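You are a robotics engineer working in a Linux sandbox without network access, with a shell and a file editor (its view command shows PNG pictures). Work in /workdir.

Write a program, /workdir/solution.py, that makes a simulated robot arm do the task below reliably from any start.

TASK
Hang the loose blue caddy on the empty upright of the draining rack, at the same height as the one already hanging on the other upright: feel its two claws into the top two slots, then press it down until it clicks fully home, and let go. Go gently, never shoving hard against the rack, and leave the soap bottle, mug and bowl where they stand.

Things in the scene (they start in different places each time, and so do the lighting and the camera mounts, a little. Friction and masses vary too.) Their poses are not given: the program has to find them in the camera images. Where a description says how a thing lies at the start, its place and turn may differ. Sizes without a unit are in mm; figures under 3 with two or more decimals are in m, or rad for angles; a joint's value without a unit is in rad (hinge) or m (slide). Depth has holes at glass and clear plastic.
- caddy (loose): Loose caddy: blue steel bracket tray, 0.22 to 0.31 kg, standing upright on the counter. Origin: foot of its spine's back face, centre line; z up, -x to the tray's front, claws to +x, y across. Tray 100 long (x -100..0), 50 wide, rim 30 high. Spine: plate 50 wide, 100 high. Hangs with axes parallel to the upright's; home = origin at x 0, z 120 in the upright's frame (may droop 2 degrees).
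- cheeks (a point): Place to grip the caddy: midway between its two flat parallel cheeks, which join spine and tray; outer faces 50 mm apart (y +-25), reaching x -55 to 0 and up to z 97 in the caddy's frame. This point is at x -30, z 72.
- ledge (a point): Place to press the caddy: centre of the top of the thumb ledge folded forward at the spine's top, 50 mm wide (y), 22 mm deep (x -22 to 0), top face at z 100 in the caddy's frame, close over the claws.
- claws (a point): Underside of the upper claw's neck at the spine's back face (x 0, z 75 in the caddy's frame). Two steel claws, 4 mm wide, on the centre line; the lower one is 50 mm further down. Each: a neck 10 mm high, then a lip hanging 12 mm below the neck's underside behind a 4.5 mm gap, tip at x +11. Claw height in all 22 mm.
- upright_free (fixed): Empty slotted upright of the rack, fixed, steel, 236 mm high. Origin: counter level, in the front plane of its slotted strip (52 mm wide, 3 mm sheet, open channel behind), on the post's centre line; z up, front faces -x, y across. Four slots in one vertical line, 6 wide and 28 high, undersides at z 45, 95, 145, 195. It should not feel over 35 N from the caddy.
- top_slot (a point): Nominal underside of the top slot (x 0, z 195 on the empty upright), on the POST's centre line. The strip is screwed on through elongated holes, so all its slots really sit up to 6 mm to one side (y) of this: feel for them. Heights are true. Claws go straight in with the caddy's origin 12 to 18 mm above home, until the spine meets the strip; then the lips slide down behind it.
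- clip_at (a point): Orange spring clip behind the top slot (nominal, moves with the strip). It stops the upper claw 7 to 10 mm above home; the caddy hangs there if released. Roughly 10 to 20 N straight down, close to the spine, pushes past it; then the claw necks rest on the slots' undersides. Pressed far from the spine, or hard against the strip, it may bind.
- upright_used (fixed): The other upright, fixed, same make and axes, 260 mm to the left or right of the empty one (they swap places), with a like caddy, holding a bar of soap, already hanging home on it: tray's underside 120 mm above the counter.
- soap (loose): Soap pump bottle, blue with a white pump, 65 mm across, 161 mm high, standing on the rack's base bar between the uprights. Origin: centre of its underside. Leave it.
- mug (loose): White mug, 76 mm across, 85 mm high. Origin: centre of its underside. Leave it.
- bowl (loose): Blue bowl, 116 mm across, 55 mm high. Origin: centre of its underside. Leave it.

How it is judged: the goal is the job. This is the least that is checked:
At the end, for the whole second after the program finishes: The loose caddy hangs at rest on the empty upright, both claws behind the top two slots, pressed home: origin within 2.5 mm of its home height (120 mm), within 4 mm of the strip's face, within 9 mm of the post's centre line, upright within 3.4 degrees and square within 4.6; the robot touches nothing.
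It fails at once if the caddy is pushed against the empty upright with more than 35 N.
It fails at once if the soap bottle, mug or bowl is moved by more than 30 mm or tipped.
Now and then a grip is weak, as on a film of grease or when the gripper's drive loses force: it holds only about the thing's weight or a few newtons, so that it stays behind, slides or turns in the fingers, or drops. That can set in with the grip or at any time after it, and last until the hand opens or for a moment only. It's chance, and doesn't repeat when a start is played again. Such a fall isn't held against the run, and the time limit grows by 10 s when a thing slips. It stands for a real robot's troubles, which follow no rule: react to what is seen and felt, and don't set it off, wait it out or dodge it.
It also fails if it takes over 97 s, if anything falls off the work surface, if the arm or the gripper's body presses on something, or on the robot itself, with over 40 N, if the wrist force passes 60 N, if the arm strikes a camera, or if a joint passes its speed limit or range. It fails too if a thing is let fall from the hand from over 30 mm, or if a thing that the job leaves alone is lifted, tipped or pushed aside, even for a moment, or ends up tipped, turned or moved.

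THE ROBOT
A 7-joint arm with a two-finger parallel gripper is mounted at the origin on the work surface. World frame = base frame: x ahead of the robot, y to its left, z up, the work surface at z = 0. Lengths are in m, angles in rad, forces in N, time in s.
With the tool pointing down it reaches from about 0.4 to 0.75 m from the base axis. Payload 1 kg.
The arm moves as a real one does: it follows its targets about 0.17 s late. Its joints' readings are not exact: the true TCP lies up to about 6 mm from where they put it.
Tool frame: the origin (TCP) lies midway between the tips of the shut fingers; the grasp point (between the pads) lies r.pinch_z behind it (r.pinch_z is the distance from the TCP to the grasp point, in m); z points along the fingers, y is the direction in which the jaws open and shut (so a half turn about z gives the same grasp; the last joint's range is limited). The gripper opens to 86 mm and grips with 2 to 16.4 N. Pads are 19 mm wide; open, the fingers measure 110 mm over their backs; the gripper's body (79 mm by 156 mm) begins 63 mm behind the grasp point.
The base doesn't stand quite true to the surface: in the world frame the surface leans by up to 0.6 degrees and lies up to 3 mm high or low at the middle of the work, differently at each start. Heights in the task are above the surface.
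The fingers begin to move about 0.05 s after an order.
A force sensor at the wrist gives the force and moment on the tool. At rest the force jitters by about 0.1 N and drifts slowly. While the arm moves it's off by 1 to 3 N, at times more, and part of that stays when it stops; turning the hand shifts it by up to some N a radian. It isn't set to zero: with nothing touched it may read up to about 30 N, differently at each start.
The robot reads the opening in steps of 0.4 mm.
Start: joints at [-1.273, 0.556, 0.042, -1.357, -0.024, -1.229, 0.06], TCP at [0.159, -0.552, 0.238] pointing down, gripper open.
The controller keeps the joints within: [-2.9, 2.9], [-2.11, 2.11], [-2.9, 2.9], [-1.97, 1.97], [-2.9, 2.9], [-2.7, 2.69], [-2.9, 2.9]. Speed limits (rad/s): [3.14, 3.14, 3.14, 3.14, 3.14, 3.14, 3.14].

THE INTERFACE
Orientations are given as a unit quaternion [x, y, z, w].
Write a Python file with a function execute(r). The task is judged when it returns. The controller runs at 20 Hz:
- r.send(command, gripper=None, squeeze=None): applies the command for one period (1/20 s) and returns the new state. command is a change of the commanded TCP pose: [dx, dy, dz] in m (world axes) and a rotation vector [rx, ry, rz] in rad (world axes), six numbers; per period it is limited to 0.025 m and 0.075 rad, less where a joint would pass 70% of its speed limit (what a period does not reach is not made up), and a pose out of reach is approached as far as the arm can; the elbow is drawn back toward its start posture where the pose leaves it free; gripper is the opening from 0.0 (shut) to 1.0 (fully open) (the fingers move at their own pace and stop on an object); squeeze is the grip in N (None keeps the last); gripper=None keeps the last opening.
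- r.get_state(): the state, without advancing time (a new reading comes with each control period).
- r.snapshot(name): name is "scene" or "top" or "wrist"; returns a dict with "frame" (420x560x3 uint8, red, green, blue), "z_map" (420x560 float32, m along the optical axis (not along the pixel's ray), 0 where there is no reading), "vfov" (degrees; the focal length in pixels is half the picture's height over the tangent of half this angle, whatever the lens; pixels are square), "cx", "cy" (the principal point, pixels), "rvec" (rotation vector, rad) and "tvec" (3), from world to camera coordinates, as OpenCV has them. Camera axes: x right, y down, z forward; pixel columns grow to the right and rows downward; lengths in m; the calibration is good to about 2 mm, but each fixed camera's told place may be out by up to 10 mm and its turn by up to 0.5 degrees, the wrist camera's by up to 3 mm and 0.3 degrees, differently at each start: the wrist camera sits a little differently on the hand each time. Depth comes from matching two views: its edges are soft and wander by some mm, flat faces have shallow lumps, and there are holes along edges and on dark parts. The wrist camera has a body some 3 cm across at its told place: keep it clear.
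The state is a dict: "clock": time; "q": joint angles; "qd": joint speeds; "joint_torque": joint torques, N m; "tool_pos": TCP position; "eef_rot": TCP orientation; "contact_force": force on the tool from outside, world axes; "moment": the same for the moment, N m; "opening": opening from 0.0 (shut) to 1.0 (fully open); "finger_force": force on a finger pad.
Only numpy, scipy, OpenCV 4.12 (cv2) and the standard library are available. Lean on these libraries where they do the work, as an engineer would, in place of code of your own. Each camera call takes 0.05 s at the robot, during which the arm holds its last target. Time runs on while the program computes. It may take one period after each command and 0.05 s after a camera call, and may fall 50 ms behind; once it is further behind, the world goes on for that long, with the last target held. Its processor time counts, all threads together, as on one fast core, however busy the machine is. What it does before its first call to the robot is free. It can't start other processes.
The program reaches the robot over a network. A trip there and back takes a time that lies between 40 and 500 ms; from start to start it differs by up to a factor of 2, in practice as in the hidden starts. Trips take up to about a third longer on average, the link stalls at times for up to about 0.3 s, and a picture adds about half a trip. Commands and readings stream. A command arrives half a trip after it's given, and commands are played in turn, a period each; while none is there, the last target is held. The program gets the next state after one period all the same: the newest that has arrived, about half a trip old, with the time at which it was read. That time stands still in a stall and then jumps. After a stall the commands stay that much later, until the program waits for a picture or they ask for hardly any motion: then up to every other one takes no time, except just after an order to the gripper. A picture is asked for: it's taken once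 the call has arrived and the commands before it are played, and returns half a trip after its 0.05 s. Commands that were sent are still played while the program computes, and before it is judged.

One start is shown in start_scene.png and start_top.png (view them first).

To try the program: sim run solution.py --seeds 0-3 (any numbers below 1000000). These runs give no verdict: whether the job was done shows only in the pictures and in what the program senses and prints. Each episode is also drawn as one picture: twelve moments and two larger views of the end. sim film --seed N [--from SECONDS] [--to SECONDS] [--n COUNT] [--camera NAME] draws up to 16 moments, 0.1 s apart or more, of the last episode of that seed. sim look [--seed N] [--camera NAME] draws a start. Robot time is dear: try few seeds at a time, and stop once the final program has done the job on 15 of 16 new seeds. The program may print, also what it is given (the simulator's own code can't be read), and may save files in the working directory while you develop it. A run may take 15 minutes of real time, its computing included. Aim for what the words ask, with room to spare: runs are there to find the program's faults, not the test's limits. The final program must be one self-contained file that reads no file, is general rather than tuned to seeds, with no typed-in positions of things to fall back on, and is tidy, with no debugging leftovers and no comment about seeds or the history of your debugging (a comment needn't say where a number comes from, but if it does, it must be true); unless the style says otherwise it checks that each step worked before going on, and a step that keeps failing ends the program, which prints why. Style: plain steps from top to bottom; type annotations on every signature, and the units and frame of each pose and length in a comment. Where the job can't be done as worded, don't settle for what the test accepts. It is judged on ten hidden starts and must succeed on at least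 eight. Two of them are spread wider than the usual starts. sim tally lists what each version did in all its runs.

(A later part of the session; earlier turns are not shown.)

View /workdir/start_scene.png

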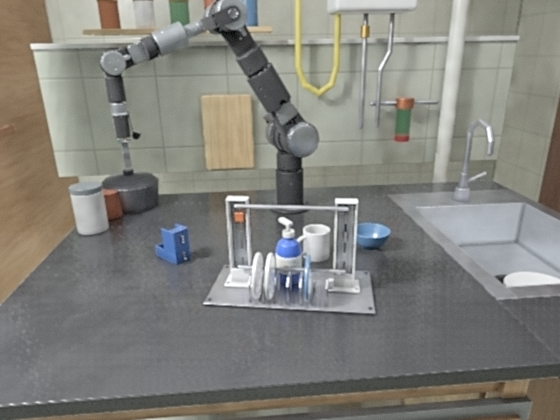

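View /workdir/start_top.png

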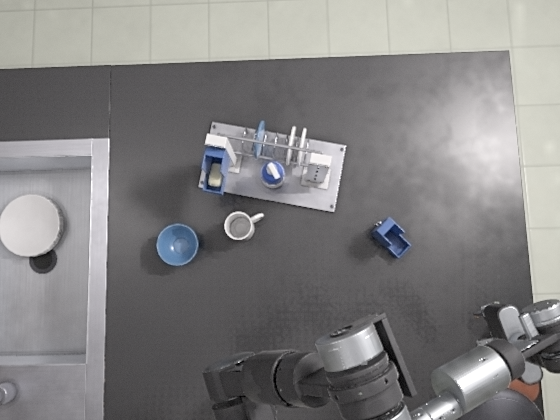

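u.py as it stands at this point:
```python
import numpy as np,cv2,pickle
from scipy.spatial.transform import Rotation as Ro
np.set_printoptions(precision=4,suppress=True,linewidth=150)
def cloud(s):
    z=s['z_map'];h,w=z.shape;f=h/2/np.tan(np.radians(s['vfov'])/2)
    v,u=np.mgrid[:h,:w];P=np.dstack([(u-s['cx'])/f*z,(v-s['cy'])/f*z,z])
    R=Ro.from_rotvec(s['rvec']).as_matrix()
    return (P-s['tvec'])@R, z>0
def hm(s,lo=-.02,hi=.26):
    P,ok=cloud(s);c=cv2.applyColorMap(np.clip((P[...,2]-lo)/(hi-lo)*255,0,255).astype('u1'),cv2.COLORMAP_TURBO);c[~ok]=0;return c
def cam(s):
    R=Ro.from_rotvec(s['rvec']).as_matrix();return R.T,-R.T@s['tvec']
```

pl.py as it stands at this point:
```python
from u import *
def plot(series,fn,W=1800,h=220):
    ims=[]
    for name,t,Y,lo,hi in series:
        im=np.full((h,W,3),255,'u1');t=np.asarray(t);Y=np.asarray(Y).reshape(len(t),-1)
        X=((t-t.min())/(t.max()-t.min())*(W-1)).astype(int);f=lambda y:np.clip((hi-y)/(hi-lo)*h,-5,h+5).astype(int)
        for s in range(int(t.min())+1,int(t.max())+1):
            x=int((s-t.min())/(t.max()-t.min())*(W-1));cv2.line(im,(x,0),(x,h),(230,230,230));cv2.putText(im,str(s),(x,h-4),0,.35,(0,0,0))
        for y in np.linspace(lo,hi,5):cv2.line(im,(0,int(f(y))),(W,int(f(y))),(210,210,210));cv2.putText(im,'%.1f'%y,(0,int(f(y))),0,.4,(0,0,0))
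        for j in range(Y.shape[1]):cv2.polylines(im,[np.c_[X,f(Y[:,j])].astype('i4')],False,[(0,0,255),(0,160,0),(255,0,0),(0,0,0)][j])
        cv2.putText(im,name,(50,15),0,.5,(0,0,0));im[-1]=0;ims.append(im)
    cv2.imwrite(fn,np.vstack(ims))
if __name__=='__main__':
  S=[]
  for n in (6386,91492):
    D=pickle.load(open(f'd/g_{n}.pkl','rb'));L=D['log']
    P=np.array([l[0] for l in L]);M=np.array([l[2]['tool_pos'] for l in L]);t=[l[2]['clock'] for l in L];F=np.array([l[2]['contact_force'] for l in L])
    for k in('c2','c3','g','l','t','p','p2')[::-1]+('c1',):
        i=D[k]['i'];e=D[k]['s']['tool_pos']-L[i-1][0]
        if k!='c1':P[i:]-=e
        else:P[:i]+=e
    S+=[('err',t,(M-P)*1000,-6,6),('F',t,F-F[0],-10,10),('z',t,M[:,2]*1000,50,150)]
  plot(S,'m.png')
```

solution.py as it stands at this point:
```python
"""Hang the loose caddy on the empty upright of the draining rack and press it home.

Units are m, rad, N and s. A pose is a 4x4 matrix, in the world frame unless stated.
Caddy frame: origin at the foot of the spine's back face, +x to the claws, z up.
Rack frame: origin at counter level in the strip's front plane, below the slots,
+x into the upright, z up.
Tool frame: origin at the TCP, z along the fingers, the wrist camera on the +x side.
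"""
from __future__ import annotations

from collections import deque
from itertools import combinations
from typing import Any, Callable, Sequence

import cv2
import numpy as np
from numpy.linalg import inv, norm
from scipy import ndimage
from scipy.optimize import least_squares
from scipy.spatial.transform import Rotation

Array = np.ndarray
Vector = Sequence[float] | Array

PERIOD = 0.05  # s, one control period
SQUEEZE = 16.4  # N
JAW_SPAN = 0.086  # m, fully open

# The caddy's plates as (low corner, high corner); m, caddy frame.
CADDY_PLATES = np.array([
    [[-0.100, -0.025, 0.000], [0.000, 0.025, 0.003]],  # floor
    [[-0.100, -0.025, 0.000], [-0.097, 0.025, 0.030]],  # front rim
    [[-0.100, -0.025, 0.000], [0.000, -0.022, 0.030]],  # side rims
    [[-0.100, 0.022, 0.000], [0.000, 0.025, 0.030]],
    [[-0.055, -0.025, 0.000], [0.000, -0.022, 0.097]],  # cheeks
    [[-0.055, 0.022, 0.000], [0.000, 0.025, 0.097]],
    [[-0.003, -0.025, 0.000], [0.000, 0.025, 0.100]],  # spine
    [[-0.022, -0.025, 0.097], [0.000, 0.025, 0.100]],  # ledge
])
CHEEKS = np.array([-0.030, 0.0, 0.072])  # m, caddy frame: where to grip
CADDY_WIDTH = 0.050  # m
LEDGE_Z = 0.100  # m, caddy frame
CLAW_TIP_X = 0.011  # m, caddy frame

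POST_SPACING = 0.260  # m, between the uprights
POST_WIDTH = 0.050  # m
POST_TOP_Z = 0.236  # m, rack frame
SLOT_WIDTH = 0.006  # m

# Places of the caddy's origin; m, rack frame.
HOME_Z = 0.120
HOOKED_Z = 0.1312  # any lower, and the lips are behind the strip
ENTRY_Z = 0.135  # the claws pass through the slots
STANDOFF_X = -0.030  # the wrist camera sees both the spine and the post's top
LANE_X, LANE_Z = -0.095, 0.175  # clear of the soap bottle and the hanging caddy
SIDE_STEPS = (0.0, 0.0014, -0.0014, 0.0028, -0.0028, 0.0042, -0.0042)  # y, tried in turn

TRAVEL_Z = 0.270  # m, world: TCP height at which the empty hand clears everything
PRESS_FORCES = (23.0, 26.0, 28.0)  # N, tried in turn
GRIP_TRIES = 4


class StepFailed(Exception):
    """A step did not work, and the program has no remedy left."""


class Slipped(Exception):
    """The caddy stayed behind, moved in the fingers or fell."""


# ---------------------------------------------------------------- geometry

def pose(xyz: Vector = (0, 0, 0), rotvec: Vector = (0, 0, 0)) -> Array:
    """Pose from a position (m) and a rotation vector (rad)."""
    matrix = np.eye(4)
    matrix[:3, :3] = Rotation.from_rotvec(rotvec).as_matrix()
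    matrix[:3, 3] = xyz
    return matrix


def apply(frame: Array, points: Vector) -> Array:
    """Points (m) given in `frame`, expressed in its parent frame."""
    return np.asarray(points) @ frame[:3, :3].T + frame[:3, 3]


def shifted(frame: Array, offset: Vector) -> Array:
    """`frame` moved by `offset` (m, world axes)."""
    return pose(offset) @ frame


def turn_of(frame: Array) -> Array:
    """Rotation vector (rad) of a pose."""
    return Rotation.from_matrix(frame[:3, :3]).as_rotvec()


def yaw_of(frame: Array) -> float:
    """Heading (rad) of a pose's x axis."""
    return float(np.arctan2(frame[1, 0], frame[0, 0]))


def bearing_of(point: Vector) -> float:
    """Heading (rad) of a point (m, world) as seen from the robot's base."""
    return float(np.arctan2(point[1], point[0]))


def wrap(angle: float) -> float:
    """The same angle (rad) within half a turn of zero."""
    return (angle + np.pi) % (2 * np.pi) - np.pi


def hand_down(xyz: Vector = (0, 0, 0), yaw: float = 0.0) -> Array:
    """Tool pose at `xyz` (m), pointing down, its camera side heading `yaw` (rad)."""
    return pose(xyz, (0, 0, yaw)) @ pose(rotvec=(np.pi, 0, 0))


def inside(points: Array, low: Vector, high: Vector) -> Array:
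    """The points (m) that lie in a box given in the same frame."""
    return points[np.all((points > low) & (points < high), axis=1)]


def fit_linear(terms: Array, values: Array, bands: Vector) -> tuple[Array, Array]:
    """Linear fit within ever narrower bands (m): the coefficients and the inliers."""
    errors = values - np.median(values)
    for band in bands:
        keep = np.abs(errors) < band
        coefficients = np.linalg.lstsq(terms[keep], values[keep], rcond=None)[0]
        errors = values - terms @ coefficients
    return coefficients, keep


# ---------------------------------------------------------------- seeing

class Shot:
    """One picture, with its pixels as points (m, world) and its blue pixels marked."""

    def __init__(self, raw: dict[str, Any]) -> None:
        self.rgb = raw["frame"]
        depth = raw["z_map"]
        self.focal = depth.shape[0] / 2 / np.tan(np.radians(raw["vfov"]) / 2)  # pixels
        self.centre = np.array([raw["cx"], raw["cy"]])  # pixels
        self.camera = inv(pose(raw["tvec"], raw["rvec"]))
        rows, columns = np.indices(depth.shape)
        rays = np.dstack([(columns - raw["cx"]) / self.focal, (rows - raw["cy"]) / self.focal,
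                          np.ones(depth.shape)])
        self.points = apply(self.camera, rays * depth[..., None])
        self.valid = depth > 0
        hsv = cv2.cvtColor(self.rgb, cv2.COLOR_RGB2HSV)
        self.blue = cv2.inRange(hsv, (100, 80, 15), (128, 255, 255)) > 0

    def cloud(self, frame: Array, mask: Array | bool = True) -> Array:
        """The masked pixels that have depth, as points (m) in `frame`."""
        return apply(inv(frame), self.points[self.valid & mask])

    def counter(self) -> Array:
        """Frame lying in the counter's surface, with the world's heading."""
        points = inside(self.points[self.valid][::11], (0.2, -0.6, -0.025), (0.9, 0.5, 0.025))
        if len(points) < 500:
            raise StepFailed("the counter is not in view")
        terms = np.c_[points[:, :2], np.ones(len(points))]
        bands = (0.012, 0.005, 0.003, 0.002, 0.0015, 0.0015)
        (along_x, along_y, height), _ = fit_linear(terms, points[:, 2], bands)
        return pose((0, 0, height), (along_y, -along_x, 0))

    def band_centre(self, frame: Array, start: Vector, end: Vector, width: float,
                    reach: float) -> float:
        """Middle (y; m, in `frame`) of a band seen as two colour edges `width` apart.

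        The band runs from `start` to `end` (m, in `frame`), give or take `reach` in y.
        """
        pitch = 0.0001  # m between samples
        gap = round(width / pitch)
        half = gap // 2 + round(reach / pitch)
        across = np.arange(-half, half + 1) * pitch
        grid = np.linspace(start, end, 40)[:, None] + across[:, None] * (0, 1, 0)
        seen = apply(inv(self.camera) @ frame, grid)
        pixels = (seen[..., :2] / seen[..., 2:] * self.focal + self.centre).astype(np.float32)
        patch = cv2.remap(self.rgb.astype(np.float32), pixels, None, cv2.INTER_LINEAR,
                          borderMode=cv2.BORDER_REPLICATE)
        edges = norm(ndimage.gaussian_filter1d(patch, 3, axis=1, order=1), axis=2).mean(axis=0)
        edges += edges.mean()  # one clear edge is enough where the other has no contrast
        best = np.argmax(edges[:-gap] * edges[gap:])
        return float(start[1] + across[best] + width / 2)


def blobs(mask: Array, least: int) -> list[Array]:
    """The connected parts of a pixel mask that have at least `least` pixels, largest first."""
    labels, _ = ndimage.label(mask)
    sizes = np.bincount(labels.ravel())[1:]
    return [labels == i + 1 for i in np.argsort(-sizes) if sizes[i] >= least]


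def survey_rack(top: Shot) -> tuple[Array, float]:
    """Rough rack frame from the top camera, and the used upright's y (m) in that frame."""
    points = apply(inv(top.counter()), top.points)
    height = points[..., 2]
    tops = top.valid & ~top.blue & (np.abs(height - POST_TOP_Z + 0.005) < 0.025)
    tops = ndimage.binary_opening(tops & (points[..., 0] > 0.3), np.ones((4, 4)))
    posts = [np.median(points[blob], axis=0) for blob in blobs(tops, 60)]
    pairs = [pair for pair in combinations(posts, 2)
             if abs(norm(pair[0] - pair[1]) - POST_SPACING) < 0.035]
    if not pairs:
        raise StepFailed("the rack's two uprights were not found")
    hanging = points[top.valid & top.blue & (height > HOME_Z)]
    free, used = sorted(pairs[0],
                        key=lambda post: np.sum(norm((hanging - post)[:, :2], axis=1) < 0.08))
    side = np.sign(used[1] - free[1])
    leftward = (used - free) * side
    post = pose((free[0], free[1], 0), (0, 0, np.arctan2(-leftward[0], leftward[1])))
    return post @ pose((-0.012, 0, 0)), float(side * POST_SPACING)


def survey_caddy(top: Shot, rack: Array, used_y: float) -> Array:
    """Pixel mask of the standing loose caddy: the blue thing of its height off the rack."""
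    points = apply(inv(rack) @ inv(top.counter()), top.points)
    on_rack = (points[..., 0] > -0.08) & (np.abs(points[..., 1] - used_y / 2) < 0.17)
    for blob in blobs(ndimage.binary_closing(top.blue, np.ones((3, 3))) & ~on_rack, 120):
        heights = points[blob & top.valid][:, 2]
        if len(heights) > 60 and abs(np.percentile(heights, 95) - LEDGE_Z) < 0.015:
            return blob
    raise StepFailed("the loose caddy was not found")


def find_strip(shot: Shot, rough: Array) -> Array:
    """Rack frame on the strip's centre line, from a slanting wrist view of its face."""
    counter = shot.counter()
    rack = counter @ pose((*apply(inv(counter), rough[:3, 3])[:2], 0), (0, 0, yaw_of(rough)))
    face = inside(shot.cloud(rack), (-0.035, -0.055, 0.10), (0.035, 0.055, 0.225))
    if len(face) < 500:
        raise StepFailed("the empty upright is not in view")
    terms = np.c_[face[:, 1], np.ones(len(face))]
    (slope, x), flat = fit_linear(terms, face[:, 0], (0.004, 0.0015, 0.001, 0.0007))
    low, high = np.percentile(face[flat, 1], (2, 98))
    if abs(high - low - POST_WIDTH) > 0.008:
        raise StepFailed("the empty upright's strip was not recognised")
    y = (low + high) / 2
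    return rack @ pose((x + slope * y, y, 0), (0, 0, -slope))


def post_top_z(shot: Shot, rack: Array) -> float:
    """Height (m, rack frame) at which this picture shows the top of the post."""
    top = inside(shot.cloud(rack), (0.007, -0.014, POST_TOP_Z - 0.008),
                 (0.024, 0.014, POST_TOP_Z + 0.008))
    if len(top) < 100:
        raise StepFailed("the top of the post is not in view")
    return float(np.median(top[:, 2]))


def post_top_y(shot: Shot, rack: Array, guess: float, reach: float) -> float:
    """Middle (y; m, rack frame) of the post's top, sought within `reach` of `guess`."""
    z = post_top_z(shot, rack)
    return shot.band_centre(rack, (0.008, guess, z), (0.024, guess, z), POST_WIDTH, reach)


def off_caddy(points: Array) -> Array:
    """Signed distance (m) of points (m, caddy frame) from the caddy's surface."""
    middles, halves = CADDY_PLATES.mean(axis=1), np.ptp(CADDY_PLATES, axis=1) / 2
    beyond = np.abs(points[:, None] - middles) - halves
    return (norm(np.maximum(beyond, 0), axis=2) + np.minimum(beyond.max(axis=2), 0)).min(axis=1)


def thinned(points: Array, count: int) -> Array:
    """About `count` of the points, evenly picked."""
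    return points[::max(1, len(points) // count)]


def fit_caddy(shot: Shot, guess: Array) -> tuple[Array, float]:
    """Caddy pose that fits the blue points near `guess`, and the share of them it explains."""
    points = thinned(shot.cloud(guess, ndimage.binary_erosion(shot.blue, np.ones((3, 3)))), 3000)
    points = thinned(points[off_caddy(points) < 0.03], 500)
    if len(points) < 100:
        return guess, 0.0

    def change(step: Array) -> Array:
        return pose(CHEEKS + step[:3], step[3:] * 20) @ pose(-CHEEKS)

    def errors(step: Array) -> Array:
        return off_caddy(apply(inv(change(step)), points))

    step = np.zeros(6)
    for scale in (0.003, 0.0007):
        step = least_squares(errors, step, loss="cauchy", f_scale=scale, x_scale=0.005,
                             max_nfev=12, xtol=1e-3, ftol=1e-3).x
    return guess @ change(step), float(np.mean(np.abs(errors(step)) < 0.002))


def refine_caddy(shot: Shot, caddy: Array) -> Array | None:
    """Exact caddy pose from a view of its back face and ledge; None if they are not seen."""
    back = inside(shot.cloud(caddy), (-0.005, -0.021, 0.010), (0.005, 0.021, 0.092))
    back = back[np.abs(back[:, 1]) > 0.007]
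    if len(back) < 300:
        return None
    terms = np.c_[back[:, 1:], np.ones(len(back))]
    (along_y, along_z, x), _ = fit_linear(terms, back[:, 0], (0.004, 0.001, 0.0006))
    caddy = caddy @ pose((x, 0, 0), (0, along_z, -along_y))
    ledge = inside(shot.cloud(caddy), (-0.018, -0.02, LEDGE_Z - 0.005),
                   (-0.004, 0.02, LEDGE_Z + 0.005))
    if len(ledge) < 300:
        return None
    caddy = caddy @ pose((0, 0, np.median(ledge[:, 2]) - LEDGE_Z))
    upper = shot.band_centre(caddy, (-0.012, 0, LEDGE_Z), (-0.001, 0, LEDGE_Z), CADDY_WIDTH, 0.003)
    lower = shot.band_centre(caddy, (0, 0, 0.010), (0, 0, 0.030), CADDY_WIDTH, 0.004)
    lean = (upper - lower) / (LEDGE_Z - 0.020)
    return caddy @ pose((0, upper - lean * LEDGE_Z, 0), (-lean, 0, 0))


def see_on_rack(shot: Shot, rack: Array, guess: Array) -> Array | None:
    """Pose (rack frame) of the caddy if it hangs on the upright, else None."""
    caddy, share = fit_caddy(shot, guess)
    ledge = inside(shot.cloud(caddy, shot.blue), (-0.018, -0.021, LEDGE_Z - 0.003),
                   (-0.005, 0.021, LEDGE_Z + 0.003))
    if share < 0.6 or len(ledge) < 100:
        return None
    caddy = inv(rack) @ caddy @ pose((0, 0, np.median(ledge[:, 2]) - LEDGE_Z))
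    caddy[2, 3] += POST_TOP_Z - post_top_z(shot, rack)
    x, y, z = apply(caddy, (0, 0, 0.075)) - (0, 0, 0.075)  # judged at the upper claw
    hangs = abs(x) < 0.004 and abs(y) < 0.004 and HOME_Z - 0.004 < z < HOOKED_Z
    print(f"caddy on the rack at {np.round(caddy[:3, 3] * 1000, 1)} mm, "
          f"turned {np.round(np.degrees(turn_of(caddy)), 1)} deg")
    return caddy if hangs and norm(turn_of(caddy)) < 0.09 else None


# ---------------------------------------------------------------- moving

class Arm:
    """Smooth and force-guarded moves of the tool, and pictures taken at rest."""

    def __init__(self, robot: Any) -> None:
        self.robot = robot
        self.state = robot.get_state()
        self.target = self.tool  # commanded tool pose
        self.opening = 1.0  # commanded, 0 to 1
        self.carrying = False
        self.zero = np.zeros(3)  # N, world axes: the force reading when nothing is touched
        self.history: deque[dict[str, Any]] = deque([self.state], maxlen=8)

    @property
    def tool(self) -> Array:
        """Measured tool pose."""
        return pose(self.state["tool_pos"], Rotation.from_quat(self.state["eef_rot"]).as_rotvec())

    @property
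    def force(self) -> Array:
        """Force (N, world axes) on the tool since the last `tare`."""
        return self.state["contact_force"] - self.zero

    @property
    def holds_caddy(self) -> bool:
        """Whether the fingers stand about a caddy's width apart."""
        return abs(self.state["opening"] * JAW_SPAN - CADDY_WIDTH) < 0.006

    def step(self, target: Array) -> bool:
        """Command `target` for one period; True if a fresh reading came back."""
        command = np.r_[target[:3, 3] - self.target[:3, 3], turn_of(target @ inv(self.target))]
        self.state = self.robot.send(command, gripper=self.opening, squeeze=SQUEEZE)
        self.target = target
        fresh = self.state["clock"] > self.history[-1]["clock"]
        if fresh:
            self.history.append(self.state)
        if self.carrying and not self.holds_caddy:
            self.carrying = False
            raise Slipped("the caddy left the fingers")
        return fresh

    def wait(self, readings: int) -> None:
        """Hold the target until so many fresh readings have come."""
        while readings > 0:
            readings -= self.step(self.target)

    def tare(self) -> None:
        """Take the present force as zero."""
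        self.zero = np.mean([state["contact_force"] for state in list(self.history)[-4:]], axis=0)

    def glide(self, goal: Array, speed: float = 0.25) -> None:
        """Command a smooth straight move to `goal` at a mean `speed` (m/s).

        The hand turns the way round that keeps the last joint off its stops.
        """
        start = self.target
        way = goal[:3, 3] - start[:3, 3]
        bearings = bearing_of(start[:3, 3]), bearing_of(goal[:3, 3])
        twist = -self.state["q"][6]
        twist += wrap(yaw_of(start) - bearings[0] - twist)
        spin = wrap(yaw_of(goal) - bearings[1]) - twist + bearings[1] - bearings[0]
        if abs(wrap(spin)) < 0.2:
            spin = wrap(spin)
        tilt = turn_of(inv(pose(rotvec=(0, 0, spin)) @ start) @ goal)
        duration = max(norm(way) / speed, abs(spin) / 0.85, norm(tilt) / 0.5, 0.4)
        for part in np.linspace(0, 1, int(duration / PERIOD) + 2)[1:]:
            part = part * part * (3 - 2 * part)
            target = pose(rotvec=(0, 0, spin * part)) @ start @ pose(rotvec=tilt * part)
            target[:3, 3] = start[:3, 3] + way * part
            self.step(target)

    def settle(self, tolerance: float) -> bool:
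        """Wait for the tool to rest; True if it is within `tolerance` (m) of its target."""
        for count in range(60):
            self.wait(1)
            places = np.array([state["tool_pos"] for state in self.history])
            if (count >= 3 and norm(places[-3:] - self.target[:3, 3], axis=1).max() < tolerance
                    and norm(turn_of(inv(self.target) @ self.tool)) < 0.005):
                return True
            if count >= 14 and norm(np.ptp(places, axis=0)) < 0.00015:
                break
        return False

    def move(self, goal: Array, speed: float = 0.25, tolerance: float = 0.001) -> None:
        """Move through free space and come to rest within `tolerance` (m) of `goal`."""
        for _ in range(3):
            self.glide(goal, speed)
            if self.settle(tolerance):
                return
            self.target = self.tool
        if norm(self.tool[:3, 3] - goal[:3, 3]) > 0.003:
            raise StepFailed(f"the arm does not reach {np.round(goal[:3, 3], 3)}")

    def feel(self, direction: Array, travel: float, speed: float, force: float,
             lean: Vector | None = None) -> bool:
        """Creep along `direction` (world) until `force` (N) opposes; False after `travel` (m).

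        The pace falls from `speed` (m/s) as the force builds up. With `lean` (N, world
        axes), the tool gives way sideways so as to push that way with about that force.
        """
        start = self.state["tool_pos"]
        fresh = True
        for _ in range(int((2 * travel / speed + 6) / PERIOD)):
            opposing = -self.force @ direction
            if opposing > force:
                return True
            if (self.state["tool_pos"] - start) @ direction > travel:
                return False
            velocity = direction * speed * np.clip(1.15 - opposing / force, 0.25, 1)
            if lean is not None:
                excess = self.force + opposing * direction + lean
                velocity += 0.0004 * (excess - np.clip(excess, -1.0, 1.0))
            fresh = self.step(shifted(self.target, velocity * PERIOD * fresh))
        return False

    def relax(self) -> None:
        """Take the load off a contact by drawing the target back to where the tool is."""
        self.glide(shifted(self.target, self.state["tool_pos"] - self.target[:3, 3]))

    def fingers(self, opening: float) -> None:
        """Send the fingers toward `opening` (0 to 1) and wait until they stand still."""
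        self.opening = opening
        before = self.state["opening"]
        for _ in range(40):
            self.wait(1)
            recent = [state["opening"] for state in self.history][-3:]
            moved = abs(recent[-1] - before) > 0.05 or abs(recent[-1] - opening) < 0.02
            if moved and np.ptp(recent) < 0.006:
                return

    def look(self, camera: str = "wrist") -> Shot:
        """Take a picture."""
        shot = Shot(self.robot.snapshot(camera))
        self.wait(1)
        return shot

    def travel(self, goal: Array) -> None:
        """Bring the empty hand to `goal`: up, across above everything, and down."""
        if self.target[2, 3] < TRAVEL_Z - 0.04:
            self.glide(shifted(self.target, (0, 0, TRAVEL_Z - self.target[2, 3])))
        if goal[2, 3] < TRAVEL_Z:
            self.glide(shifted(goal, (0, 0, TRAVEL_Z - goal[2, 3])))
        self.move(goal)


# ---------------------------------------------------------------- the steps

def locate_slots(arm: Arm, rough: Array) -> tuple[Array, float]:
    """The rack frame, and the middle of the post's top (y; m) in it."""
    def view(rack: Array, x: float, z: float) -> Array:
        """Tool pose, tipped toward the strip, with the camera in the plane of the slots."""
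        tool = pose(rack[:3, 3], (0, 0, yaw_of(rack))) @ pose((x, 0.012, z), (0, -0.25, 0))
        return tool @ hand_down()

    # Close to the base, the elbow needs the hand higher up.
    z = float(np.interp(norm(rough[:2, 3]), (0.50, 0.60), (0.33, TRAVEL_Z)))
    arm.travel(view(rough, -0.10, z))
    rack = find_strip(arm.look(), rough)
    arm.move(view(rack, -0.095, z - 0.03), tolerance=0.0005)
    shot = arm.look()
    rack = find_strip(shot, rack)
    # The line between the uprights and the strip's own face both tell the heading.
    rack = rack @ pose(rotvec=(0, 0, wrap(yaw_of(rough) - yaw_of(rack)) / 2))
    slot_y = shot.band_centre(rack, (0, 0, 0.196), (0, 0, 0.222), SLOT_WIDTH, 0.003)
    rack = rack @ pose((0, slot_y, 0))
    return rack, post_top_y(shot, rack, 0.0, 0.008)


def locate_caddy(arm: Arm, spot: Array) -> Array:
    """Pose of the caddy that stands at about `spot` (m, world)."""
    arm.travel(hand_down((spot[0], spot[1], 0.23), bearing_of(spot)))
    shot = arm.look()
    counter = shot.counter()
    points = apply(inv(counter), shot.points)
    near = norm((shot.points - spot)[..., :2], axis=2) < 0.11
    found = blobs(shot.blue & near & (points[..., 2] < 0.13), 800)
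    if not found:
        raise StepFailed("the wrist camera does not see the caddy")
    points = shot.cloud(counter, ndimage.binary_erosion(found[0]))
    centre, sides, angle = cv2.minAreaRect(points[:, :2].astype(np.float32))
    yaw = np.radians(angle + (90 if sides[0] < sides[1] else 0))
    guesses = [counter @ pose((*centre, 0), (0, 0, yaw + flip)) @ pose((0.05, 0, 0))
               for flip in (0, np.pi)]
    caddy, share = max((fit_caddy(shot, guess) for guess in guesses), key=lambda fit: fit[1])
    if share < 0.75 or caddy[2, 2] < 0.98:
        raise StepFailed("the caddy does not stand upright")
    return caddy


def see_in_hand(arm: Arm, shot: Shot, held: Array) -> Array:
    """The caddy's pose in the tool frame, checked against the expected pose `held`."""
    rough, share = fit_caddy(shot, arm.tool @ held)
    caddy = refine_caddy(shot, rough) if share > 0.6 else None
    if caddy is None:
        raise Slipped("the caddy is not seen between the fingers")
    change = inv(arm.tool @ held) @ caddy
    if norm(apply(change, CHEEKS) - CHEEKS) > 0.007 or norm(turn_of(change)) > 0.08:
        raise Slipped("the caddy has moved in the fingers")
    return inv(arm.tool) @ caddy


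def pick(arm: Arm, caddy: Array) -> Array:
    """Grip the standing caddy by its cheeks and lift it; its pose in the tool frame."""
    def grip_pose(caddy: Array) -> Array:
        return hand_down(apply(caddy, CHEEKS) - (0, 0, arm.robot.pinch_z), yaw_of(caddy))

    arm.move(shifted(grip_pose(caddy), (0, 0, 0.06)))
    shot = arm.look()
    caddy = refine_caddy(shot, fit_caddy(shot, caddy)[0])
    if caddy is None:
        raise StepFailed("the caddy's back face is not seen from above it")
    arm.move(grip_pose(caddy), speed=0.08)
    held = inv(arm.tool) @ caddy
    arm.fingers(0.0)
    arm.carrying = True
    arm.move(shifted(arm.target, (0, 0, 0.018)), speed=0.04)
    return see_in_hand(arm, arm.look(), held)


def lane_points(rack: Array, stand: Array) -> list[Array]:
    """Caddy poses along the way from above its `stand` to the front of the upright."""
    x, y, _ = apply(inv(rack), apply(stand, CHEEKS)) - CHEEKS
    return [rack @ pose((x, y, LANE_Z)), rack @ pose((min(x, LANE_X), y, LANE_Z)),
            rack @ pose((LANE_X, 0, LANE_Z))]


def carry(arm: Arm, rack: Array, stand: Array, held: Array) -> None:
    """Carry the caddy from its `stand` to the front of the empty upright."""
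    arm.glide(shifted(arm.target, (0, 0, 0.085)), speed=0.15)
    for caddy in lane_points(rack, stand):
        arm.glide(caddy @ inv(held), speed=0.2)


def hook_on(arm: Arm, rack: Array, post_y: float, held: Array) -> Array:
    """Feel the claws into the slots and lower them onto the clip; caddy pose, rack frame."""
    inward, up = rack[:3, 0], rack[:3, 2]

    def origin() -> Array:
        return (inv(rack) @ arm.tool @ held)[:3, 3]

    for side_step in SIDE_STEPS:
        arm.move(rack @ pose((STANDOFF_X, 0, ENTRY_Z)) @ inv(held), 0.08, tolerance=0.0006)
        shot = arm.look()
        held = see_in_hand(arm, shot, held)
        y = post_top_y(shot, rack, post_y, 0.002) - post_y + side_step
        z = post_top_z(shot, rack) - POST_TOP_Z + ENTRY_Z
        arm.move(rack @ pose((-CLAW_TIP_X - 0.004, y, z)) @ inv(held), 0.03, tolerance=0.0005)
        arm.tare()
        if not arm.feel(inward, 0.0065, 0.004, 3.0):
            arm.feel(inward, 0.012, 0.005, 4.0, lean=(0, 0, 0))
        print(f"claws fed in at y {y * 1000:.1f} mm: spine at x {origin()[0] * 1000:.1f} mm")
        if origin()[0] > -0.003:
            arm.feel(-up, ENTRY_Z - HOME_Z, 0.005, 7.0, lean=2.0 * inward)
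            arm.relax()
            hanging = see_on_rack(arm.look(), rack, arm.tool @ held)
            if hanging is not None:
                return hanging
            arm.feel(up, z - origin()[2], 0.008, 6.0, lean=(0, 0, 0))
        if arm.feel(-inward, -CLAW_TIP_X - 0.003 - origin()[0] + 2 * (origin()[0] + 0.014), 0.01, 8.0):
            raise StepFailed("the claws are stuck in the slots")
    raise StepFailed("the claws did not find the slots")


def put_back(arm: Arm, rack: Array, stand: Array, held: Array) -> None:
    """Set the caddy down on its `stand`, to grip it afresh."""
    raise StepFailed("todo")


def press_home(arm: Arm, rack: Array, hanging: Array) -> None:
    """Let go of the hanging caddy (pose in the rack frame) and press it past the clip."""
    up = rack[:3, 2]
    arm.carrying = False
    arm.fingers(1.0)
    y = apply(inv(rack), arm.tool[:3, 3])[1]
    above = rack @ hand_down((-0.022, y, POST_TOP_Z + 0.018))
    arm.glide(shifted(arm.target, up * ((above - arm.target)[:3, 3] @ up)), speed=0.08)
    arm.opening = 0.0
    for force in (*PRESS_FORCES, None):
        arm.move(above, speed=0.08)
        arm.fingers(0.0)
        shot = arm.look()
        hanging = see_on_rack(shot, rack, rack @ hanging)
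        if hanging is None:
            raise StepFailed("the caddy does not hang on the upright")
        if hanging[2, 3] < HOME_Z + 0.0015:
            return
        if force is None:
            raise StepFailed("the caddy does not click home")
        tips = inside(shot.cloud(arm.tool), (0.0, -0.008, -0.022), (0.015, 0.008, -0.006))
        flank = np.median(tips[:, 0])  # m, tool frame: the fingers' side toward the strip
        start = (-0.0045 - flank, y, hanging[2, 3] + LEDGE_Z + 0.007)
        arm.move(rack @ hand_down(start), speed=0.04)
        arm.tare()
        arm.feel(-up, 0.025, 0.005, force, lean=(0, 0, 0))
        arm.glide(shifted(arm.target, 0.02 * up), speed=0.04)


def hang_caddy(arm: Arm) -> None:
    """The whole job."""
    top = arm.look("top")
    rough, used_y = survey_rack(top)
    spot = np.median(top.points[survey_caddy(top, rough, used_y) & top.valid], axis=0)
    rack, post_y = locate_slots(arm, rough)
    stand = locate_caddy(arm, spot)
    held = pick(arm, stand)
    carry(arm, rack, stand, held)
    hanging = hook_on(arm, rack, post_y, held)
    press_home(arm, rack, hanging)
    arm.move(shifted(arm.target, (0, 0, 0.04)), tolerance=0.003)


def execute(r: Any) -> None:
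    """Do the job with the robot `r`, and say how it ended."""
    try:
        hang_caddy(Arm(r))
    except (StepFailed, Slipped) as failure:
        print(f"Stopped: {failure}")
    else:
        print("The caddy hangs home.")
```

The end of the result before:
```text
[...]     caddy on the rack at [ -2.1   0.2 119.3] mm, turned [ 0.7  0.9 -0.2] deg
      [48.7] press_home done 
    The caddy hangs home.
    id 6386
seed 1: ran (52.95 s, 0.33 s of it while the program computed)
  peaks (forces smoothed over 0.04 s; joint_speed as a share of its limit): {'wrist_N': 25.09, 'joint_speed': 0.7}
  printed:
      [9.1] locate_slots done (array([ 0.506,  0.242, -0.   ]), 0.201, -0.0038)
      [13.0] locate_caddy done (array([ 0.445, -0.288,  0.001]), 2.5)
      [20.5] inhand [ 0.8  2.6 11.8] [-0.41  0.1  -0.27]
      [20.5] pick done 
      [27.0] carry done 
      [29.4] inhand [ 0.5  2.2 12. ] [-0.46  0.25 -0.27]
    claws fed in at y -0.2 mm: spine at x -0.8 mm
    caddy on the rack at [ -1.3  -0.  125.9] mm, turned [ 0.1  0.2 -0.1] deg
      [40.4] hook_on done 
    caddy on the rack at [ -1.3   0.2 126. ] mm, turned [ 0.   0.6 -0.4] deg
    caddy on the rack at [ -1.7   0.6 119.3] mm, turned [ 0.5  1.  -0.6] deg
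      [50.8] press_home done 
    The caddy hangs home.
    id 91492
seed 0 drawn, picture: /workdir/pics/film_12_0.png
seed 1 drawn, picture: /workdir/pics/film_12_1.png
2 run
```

```bash
cd /workdir; cat > tr.py <<'E'
from u import *
from solution import *
from pl import plot
import sys
Z=[]
for n in sys.argv[1:]:
  D=pickle.load(open(f'd/r_{n}.pkl','rb'));C={c[0]:c[2] for c in D['calls']};rack,py=C['locate_slots']
  L=[l[2] for l in D['log']];t=np.array([s['clock'] for s in L]);P=apply(inv(rack),[s['tool_pos'] for s in L])*1000
  F=np.array([s['contact_force'] for s in L]);F=(F-F[0])@rack[:3,:3];k=t>t[-1]-29
  Z+=[('pos x+30,y,z-190',t[k],(P-[-30,0,190])[k],-20,20),('z',t[k],P[k,2],210,240),('F',t[k],np.c_[F,[s['finger_force'] for s in L]][k],-10,30)]
plot(Z,'m.png')
E
python3 tr.py 6386 91492
```

View /workdir/m.png

View /workdir/pics/film_12_0.png

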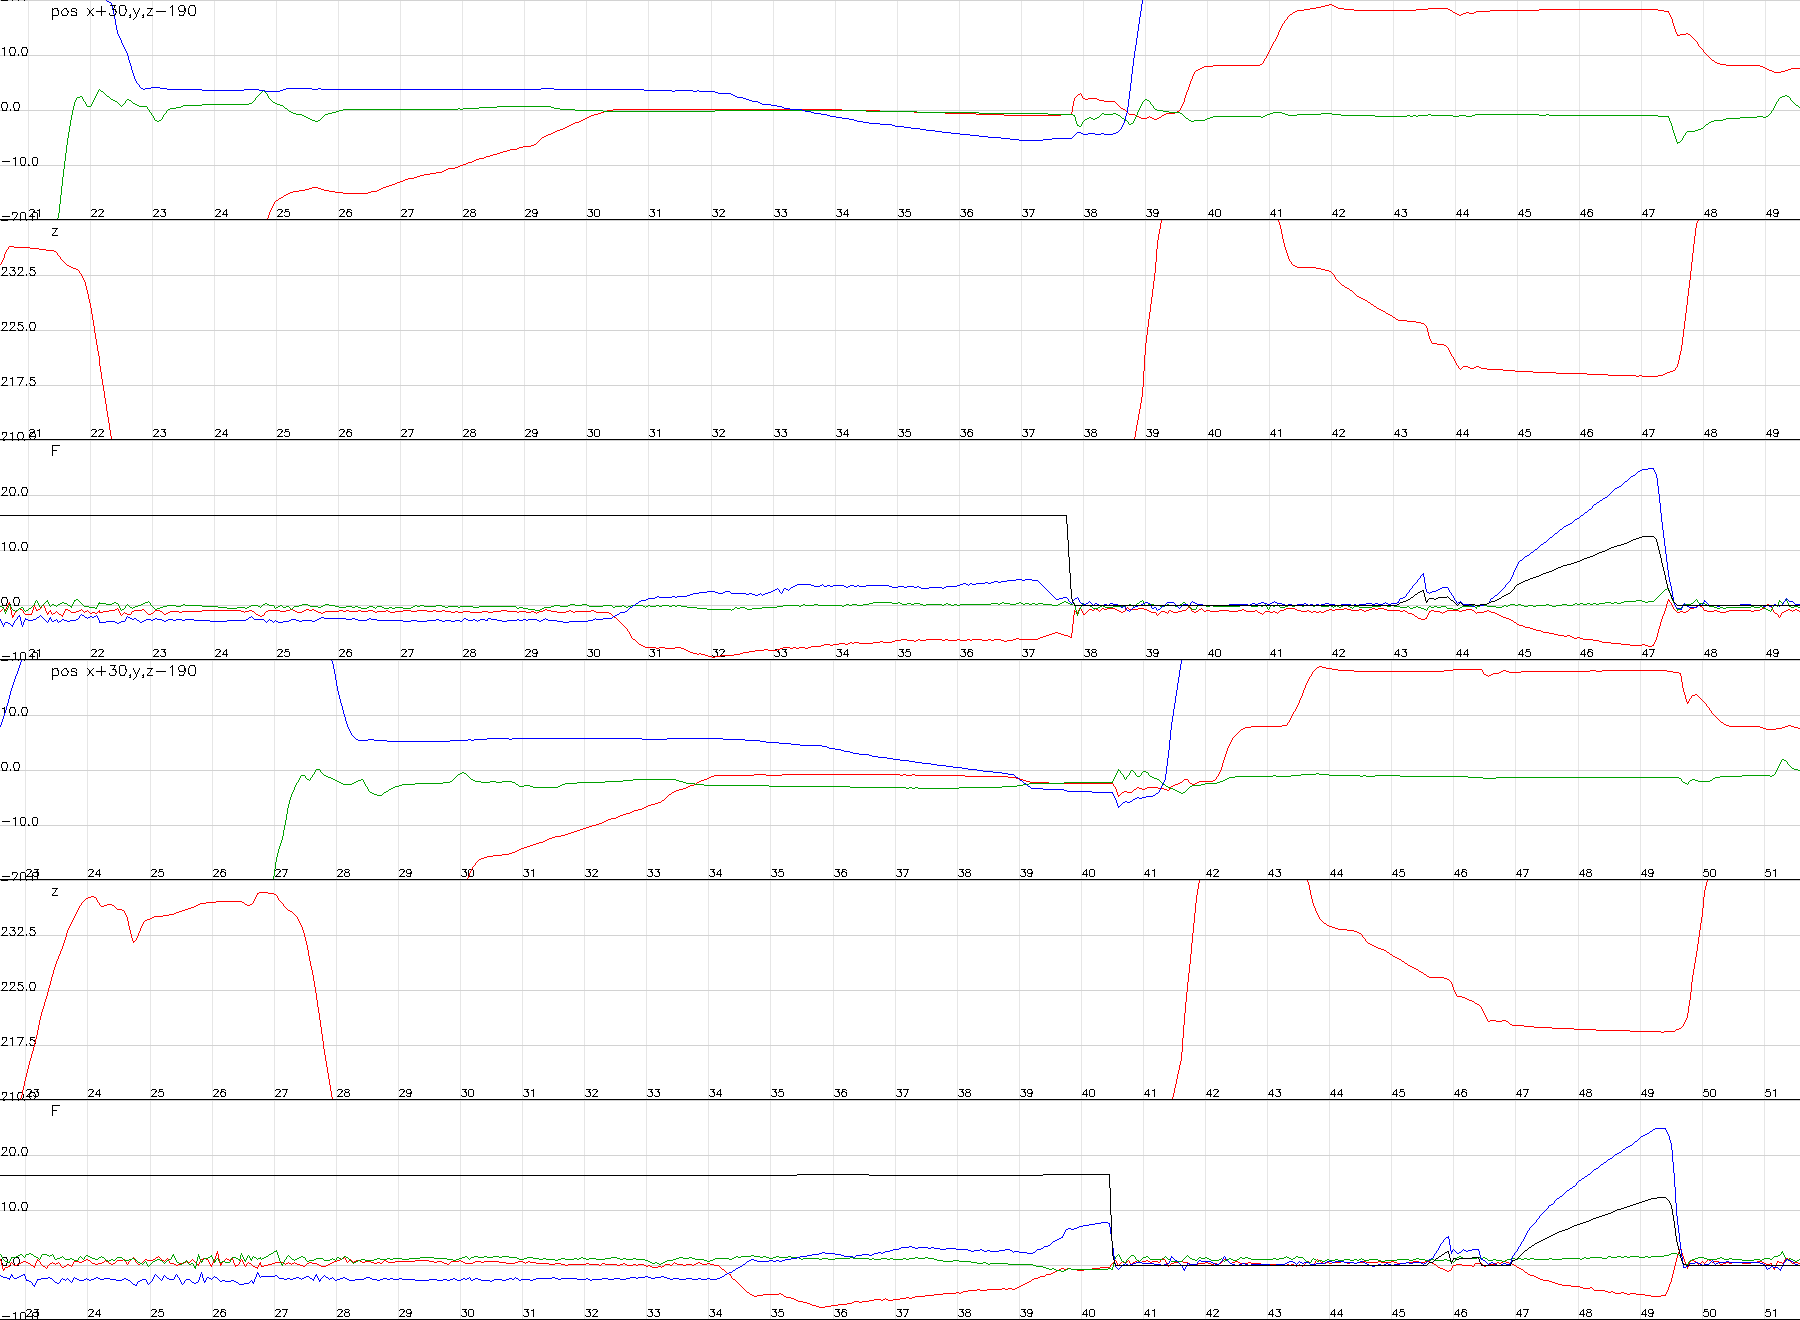

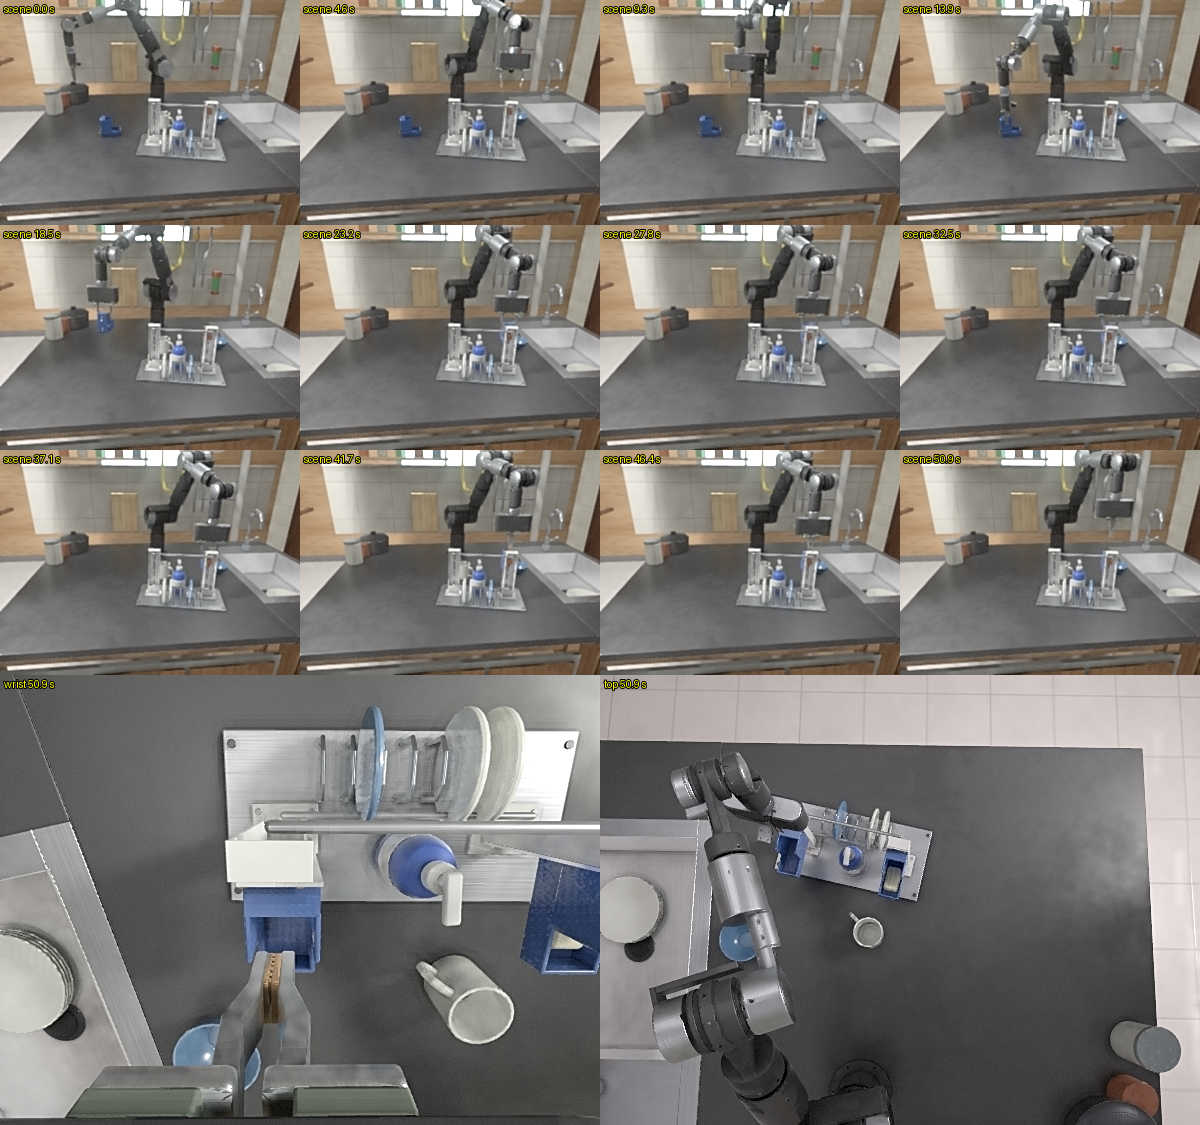

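```bash
cd /workdir; python3 - <<'E'
s=open('solution.py').read()
def rep(a,b,new):
    global s
    i=s.index(a);j=s.index(b,i);s=s[:i]+new+s[j:]
s=s.replace("np.clip(1.15 - opposing / force, 0.25, 1)","np.clip(1.3 - opposing / force, 0.3, 1)").replace("velocity += 0.0004 *","velocity += GIVE *")
s=s.replace("JAW_SPAN =","GIVE = 0.0006  # m/s per N: how fast the tool yields to a force\nJAW_SPAN =")
rep("    def relax(","    def fingers(",'''    def relax(self, rest: Vector) -> None:
        """Give way until the force on the tool is close to `rest` (N, world axes)."""
        fresh = True
        for _ in range(30):
            excess = self.force - rest
            if norm(excess) < 2.0:
                return
            fresh = self.step(shifted(self.target, GIVE * excess * PERIOD * fresh))

''')
rep("def hook_on(","def press_home(",'''def hook_on(arm: Arm, rack: Array, post_y: float, held: Array) -> Array:
    """Feel the claws into the slots and lower them onto the clip; caddy pose, rack frame."""
    inward, up = rack[:3, 0], rack[:3, 2]
    clear_x = -CLAW_TIP_X - 0.004  # m, rack frame: the claws just short of the strip

    def origin() -> Array:
        """Where the hand puts the caddy's origin (m, rack frame)."""
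        return (inv(rack) @ arm.tool @ held)[:3, 3]

    for side_step in SIDE_STEPS:
        arm.move(rack @ pose((STANDOFF_X, 0, ENTRY_Z)) @ inv(held), 0.08, tolerance=0.0008)
        shot = arm.look()
        held = see_in_hand(arm, shot, held)
        y = post_top_y(shot, rack, post_y, 0.002) - post_y + side_step
        z = post_top_z(shot, rack) - POST_TOP_Z + ENTRY_Z
        arm.move(rack @ pose((clear_x, y, z)) @ inv(held), 0.02, tolerance=0.0005)
        arm.tare()
        if not arm.feel(inward, 0.006, 0.005, 3.0):
            arm.feel(inward, 0.012, 0.005, 3.0, lean=NO_FORCE)
        print(f"claws fed in at y {y * 1000:.1f} mm: spine at x {origin()[0] * 1000:.1f} mm")
        if origin()[0] > -0.003:
            arm.feel(-up, origin()[2] - HOOKED_Z + 0.004, 0.007, 8.0, lean=1.5 * inward)
            arm.relax(3.0 * up)
            hanging = see_on_rack(arm.look(), rack, arm.tool @ held)
            if hanging is not None:
                return hanging
            arm.feel(up, z - origin()[2], 0.008, 6.0, lean=NO_FORCE)
        if arm.feel(-inward, origin()[0] - clear_x, 0.012, 8.0):
            raise StepFailed("the claws are stuck in the slots")
    raise StepFailed("the claws did not find the slots")


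def put_back(arm: Arm, rack: Array, stand: Array) -> None:
    """Set the caddy down on its `stand` and let go, so that it can be gripped afresh."""
    grip = grip_pose(arm, stand)
    if norm(arm.target[:3, 3] - grip[:3, 3]) > 0.03:
        for caddy in reversed(lane_points(rack, stand)):
            arm.glide(shifted(grip_pose(arm, caddy), (0, 0, 0.02)), speed=0.15)
        arm.glide(shifted(grip, (0, 0, 0.11)), speed=0.15)
        arm.move(shifted(grip, (0, 0, 0.04)), speed=0.1)
    arm.tare()
    arm.feel(np.array([0, 0, -1.0]), arm.tool[2, 3] - grip[2, 3], 0.015, 4.0)
    arm.carrying = False
    arm.fingers(1.0)


''')
s=s.replace("GRIP_TRIES = 4","GRIP_TRIES = 4\nNO_FORCE = (0.0, 0.0, 0.0)")
s=s.replace('''    def grip_pose(caddy: Array) -> Array:
        return hand_down(apply(caddy, CHEEKS) - (0, 0, arm.robot.pinch_z), yaw_of(caddy))

''','').replace("grip_pose(caddy)","grip_pose(arm, caddy)")
s=s.replace("def pick(",'''def grip_pose(arm: Arm, caddy: Array) -> Array:
    """Tool pose that has the pads on the cheeks of an upright caddy."""
    return hand_down(apply(caddy, CHEEKS) - (0, 0, arm.robot.pinch_z), yaw_of(caddy))


def pick(''')
s=s.replace('''        arm.feel(-up, 0.025, 0.005, force, lean=(0, 0, 0))
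''','''        if arm.feel(-up, 0.025, 0.007, 10.0, lean=NO_FORCE):
            to_go = apply(inv(rack), arm.tool[:3, 3])[2] - (HOME_Z + LEDGE_Z)
            print('togo',to_go)
            arm.feel(-up, to_go - 0.001, 0.005, force, lean=NO_FORCE)
''')
rep("    top = arm.look(\"top\")","    press_home(arm",'''    parked = arm.tool
    top = arm.look("top")
    rough, used_y = survey_rack(top)
    loose = survey_caddy(top, rough, used_y)
    other_blue = ndimage.binary_dilation(top.blue & ~loose, iterations=2)
    spot = np.median(top.points[loose & top.valid], axis=0)
    rack, post_y = locate_slots(arm, rough)
    for _ in range(GRIP_TRIES):
        stand = locate_caddy(arm, spot)
        try:
            held = pick(arm, stand)
            carry(arm, rack, stand, held)
            hanging = hook_on(arm, rack, post_y, held)
            break
        except Slipped as slip:
            print(f"Slipped: {slip}")
            spot = apply(stand, CHEEKS)
            try:
                if arm.carrying:
                    put_back(arm, rack, stand)
                    continue
            except Slipped:
                pass
            arm.opening = 1.0
            arm.travel(parked)
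            top = arm.look("top")
            spot = np.median(top.points[blobs(top.blue & ~other_blue, 60)[0] & top.valid], axis=0)
    else:
        raise StepFailed("the caddy keeps slipping")
''')
open('solution.py','w').write(s)
E
sim run dbg.py --seeds 2-7
```

```text
seed 2: ran (43.63 s, 0.5 s of it while the program computed)
  peaks (forces smoothed over 0.04 s; joint_speed as a share of its limit): {'wrist_N': 13.54, 'joint_speed': 0.39}
  printed:
      [8.0] locate_slots done (array([0.655, 0.175, 0.003]), -0.18, -0.0022)
      [11.7] locate_caddy done (array([ 0.556, -0.35 , -0.001]), -0.46)
      [16.5] inhand [-0.5 -0.3 11.1] [ 0.48 -0.22  0.44]
      [16.5] pick done 
      [20.7] carry done 
      [23.1] inhand [ 0.  -0.6 11. ] [-0.26 -0.33 -0.07]
    claws fed in at y -0.2 mm: spine at x -0.2 mm
    caddy on the rack at [  2.8   0.4 127.8] mm, turned [ 0.2 -1.7  0.4] deg
      [32.3] hook_on done 
    caddy on the rack at [-1.000e-01  2.000e-01  1.277e+02] mm, turned [ 0.3 -1.1 -0.7] deg
    togo -0.0006615389518394577
    caddy on the rack at [3.000e-01 1.000e-01 1.203e+02] mm, turned [ 0.7 -1.5 -0.7] deg
      [41.4] press_home done 
    The caddy hangs home.
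    id 38477
seed 3: ran (40.87 s, 0.17 s of it while the program computed)
  peaks (forces smoothed over 0.04 s; joint_speed as a share of its limit): {'wrist_N': 11.94, 'joint_speed': 0.37}
  printed:
      [7.2] locate_slots done (array([0.672, 0.2  , 0.004]), 0.046, -0.0015)
      [10.9] locate_caddy done (array([ 0.427, -0.382, -0.001]), -0.85)
      [15.8] inhand [-0.5 -0.1 11.5] [ 0.51 -0.49  0.31]
      [15.8] pick done 
      [20.7] carry done 
      [22.8] inhand [-0.1 -0.2 11.6] [ 0.51 -0.66 -0.05]
    claws fed in at y -0.4 mm: spine at x 0.1 mm
    caddy on the rack at [ -0.7  -0.2 122.9] mm, turned [0.3 0.2 0.4] deg
      [30.5] hook_on done 
    caddy on the rack at [ -0.6   0.5 123.2] mm, turned [ 0.2  1.1 -0.3] deg
    togo -0.003314897898924307
    caddy on the rack at [ -0.9   0.9 119.4] mm, turned [ 0.4  1.2 -0.1] deg
      [38.6] press_home done 
    The caddy hangs home.
    id 10495
seed 4: ran (46.52 s, 0.65 s of it while the program computed)
  peaks (forces smoothed over 0.04 s; joint_speed as a share of its limit): {'wrist_N': 12.67, 'joint_speed': 0.6}
  printed:
      [8.8] locate_slots done (array([ 0.628,  0.227, -0.   ]), -0.185, -0.0036)
      [13.5] locate_caddy done (array([ 0.382, -0.392,  0.002]), 3.09)
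      [21.5] inhand [ 0.5 -0.4 11.1] [-0.13 -0.17  0.14]
      [21.5] pick done 
      [29.4] carry done 
      [31.7] inhand [ 0.2  0.1 11.5] [ 0.83 -0.03  0.21]
    claws fed in at y -0.6 mm: spine at x -0.8 mm
    caddy on the rack at [ -2.4  -2.1 122.3] mm, turned [-0.5 -0.2  0.1] deg
      [41.4] hook_on done 
    caddy on the rack at [  0.   -2.4 120.2] mm, turned [ 0.1 -1.4 -1.4] deg
      [44.2] press_home done 
    The caddy hangs home.
    id 72821
seed 5: ran (41.28 s, 0.25 s of it while the program computed)
  peaks (forces smoothed over 0.04 s; joint_speed as a share of its limit): {'wrist_N': 13.93, 'joint_speed': 0.36}
  printed:
      [8.9] locate_slots done (array([ 0.588, -0.085, -0.001]), -0.109, -0.0059)
      [11.9] locate_caddy done (array([ 0.453, -0.487, -0.005]), -1.43)
      [16.9] inhand [-0.1 -0.9 13.5] [ 0.42  0.24 -0.18]
      [16.9] pick done 
      [21.4] carry done 
      [23.3] inhand [ 0.1 -0.7 13.9] [ 0.65  0.12 -0.07]
    claws fed in at y 0.2 mm: spine at x -1.1 mm
    caddy on the rack at [ -1.3  -0.8 124.2] mm, turned [-0.4 -0.6 -0.1] deg
      [31.2] hook_on done 
    caddy on the rack at [ -1.7  -1.  123.9] mm, turned [-0.   0.6 -0.5] deg
    togo 0.0003138362484825241
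    caddy on the rack at [ -2.    0.2 119.4] mm, turned [0.4 0.8 0.3] deg
      [39.1] press_home done 
    The caddy hangs home.
    id 59884
seed 6: ran (57.23 s, 0.21 s of it while the program computed)
  peaks (forces smoothed over 0.04 s; joint_speed as a share of its limit): {'wrist_N': 8.16, 'joint_speed': 0.36}
  printed:
      [6.8] locate_slots done (array([ 0.583, -0.002,  0.006]), -0.043, -0.0061)
      [9.4] locate_caddy done (array([ 0.427, -0.283,  0.006]), 2.57)
      [17.6] see_in_hand raised Slipped('the caddy has moved in the fingers')
      [17.6] pick raised Slipped('the caddy has moved in the fingers')
    Slipped: the caddy has moved in the fingers
      [19.9] put_back done 
      [26.0] locate_caddy done (array([ 0.426, -0.283,  0.006]), 2.59)
      [33.7] inhand [ 0.3 -0.8 11.3] [ 0.53  0.08 -0.04]
      [33.7] pick done 
      [40.6] carry done 
      [42.9] inhand [ 0.3 -0.8 11.5] [ 0.85  0.07 -0.17]
    claws fed in at y -0.3 mm: spine at x -0.2 mm
    caddy on the rack at [ -1.   -0.2 121.9] mm, turned [-0.   0.6  0.1] deg
      [52.1] hook_on done 
    caddy on the rack at [  1.2  -1.4 120.2] mm, turned [-0.1 -1.  -2.3] deg
      [55.0] press_home done 
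    The caddy hangs home.
    id 44123
seed 7: ran (52.23 s, 0.41 s of it while the program computed)
  peaks (forces smoothed over 0.04 s; joint_speed as a share of its limit): {'wrist_N': 8.68, 'joint_speed': 0.67}
  printed:
      [9.6] locate_slots done (array([0.611, 0.316, 0.006]), -0.125, 0.0004)
      [13.9] locate_caddy done (array([ 0.518, -0.376,  0.001]), -1.23)
      [19.0] see_in_hand raised Slipped('the caddy has moved in the fingers')
      [19.0] pick raised Slipped('the caddy has moved in the fingers')
    Slipped: the caddy has moved in the fingers
      [21.1] put_back done 
      [24.4] locate_caddy done (array([ 0.521, -0.376,  0.001]), -1.21)
      [29.6] inhand [-0.1  0.8 11.8] [0.24 0.22 0.13]
      [29.7] pick done 
      [35.5] carry done 
      [37.8] inhand [ 0.1  0.8 12. ] [-0.21  0.26  0.22]
    claws fed in at y -0.4 mm: spine at x -0.2 mm
    caddy on the rack at [ -1.3  -0.9 121.8] mm, turned [ 0.6 -0.2 -0. ] deg
      [47.2] hook_on done 
    caddy on the rack at [ 1.000e-01 -2.400e+00  1.202e+02] mm, turned [ 0.3 -1.5 -1.6] deg
      [49.9] press_home done 
    The caddy hangs home.
    id 83103
seed 2 drawn, picture: /workdir/pics/film_18_2.png
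seed 3 drawn, picture: /workdir/pics/film_18_3.png
seed 4 drawn, picture: /workdir/pics/film_18_4.png
seed 5 drawn, picture: /workdir/pics/film_18_5.png
seed 6 drawn, picture: /workdir/pics/film_18_6.png
seed 7 drawn, picture: /workdir/pics/film_18_7.png
6 run
```

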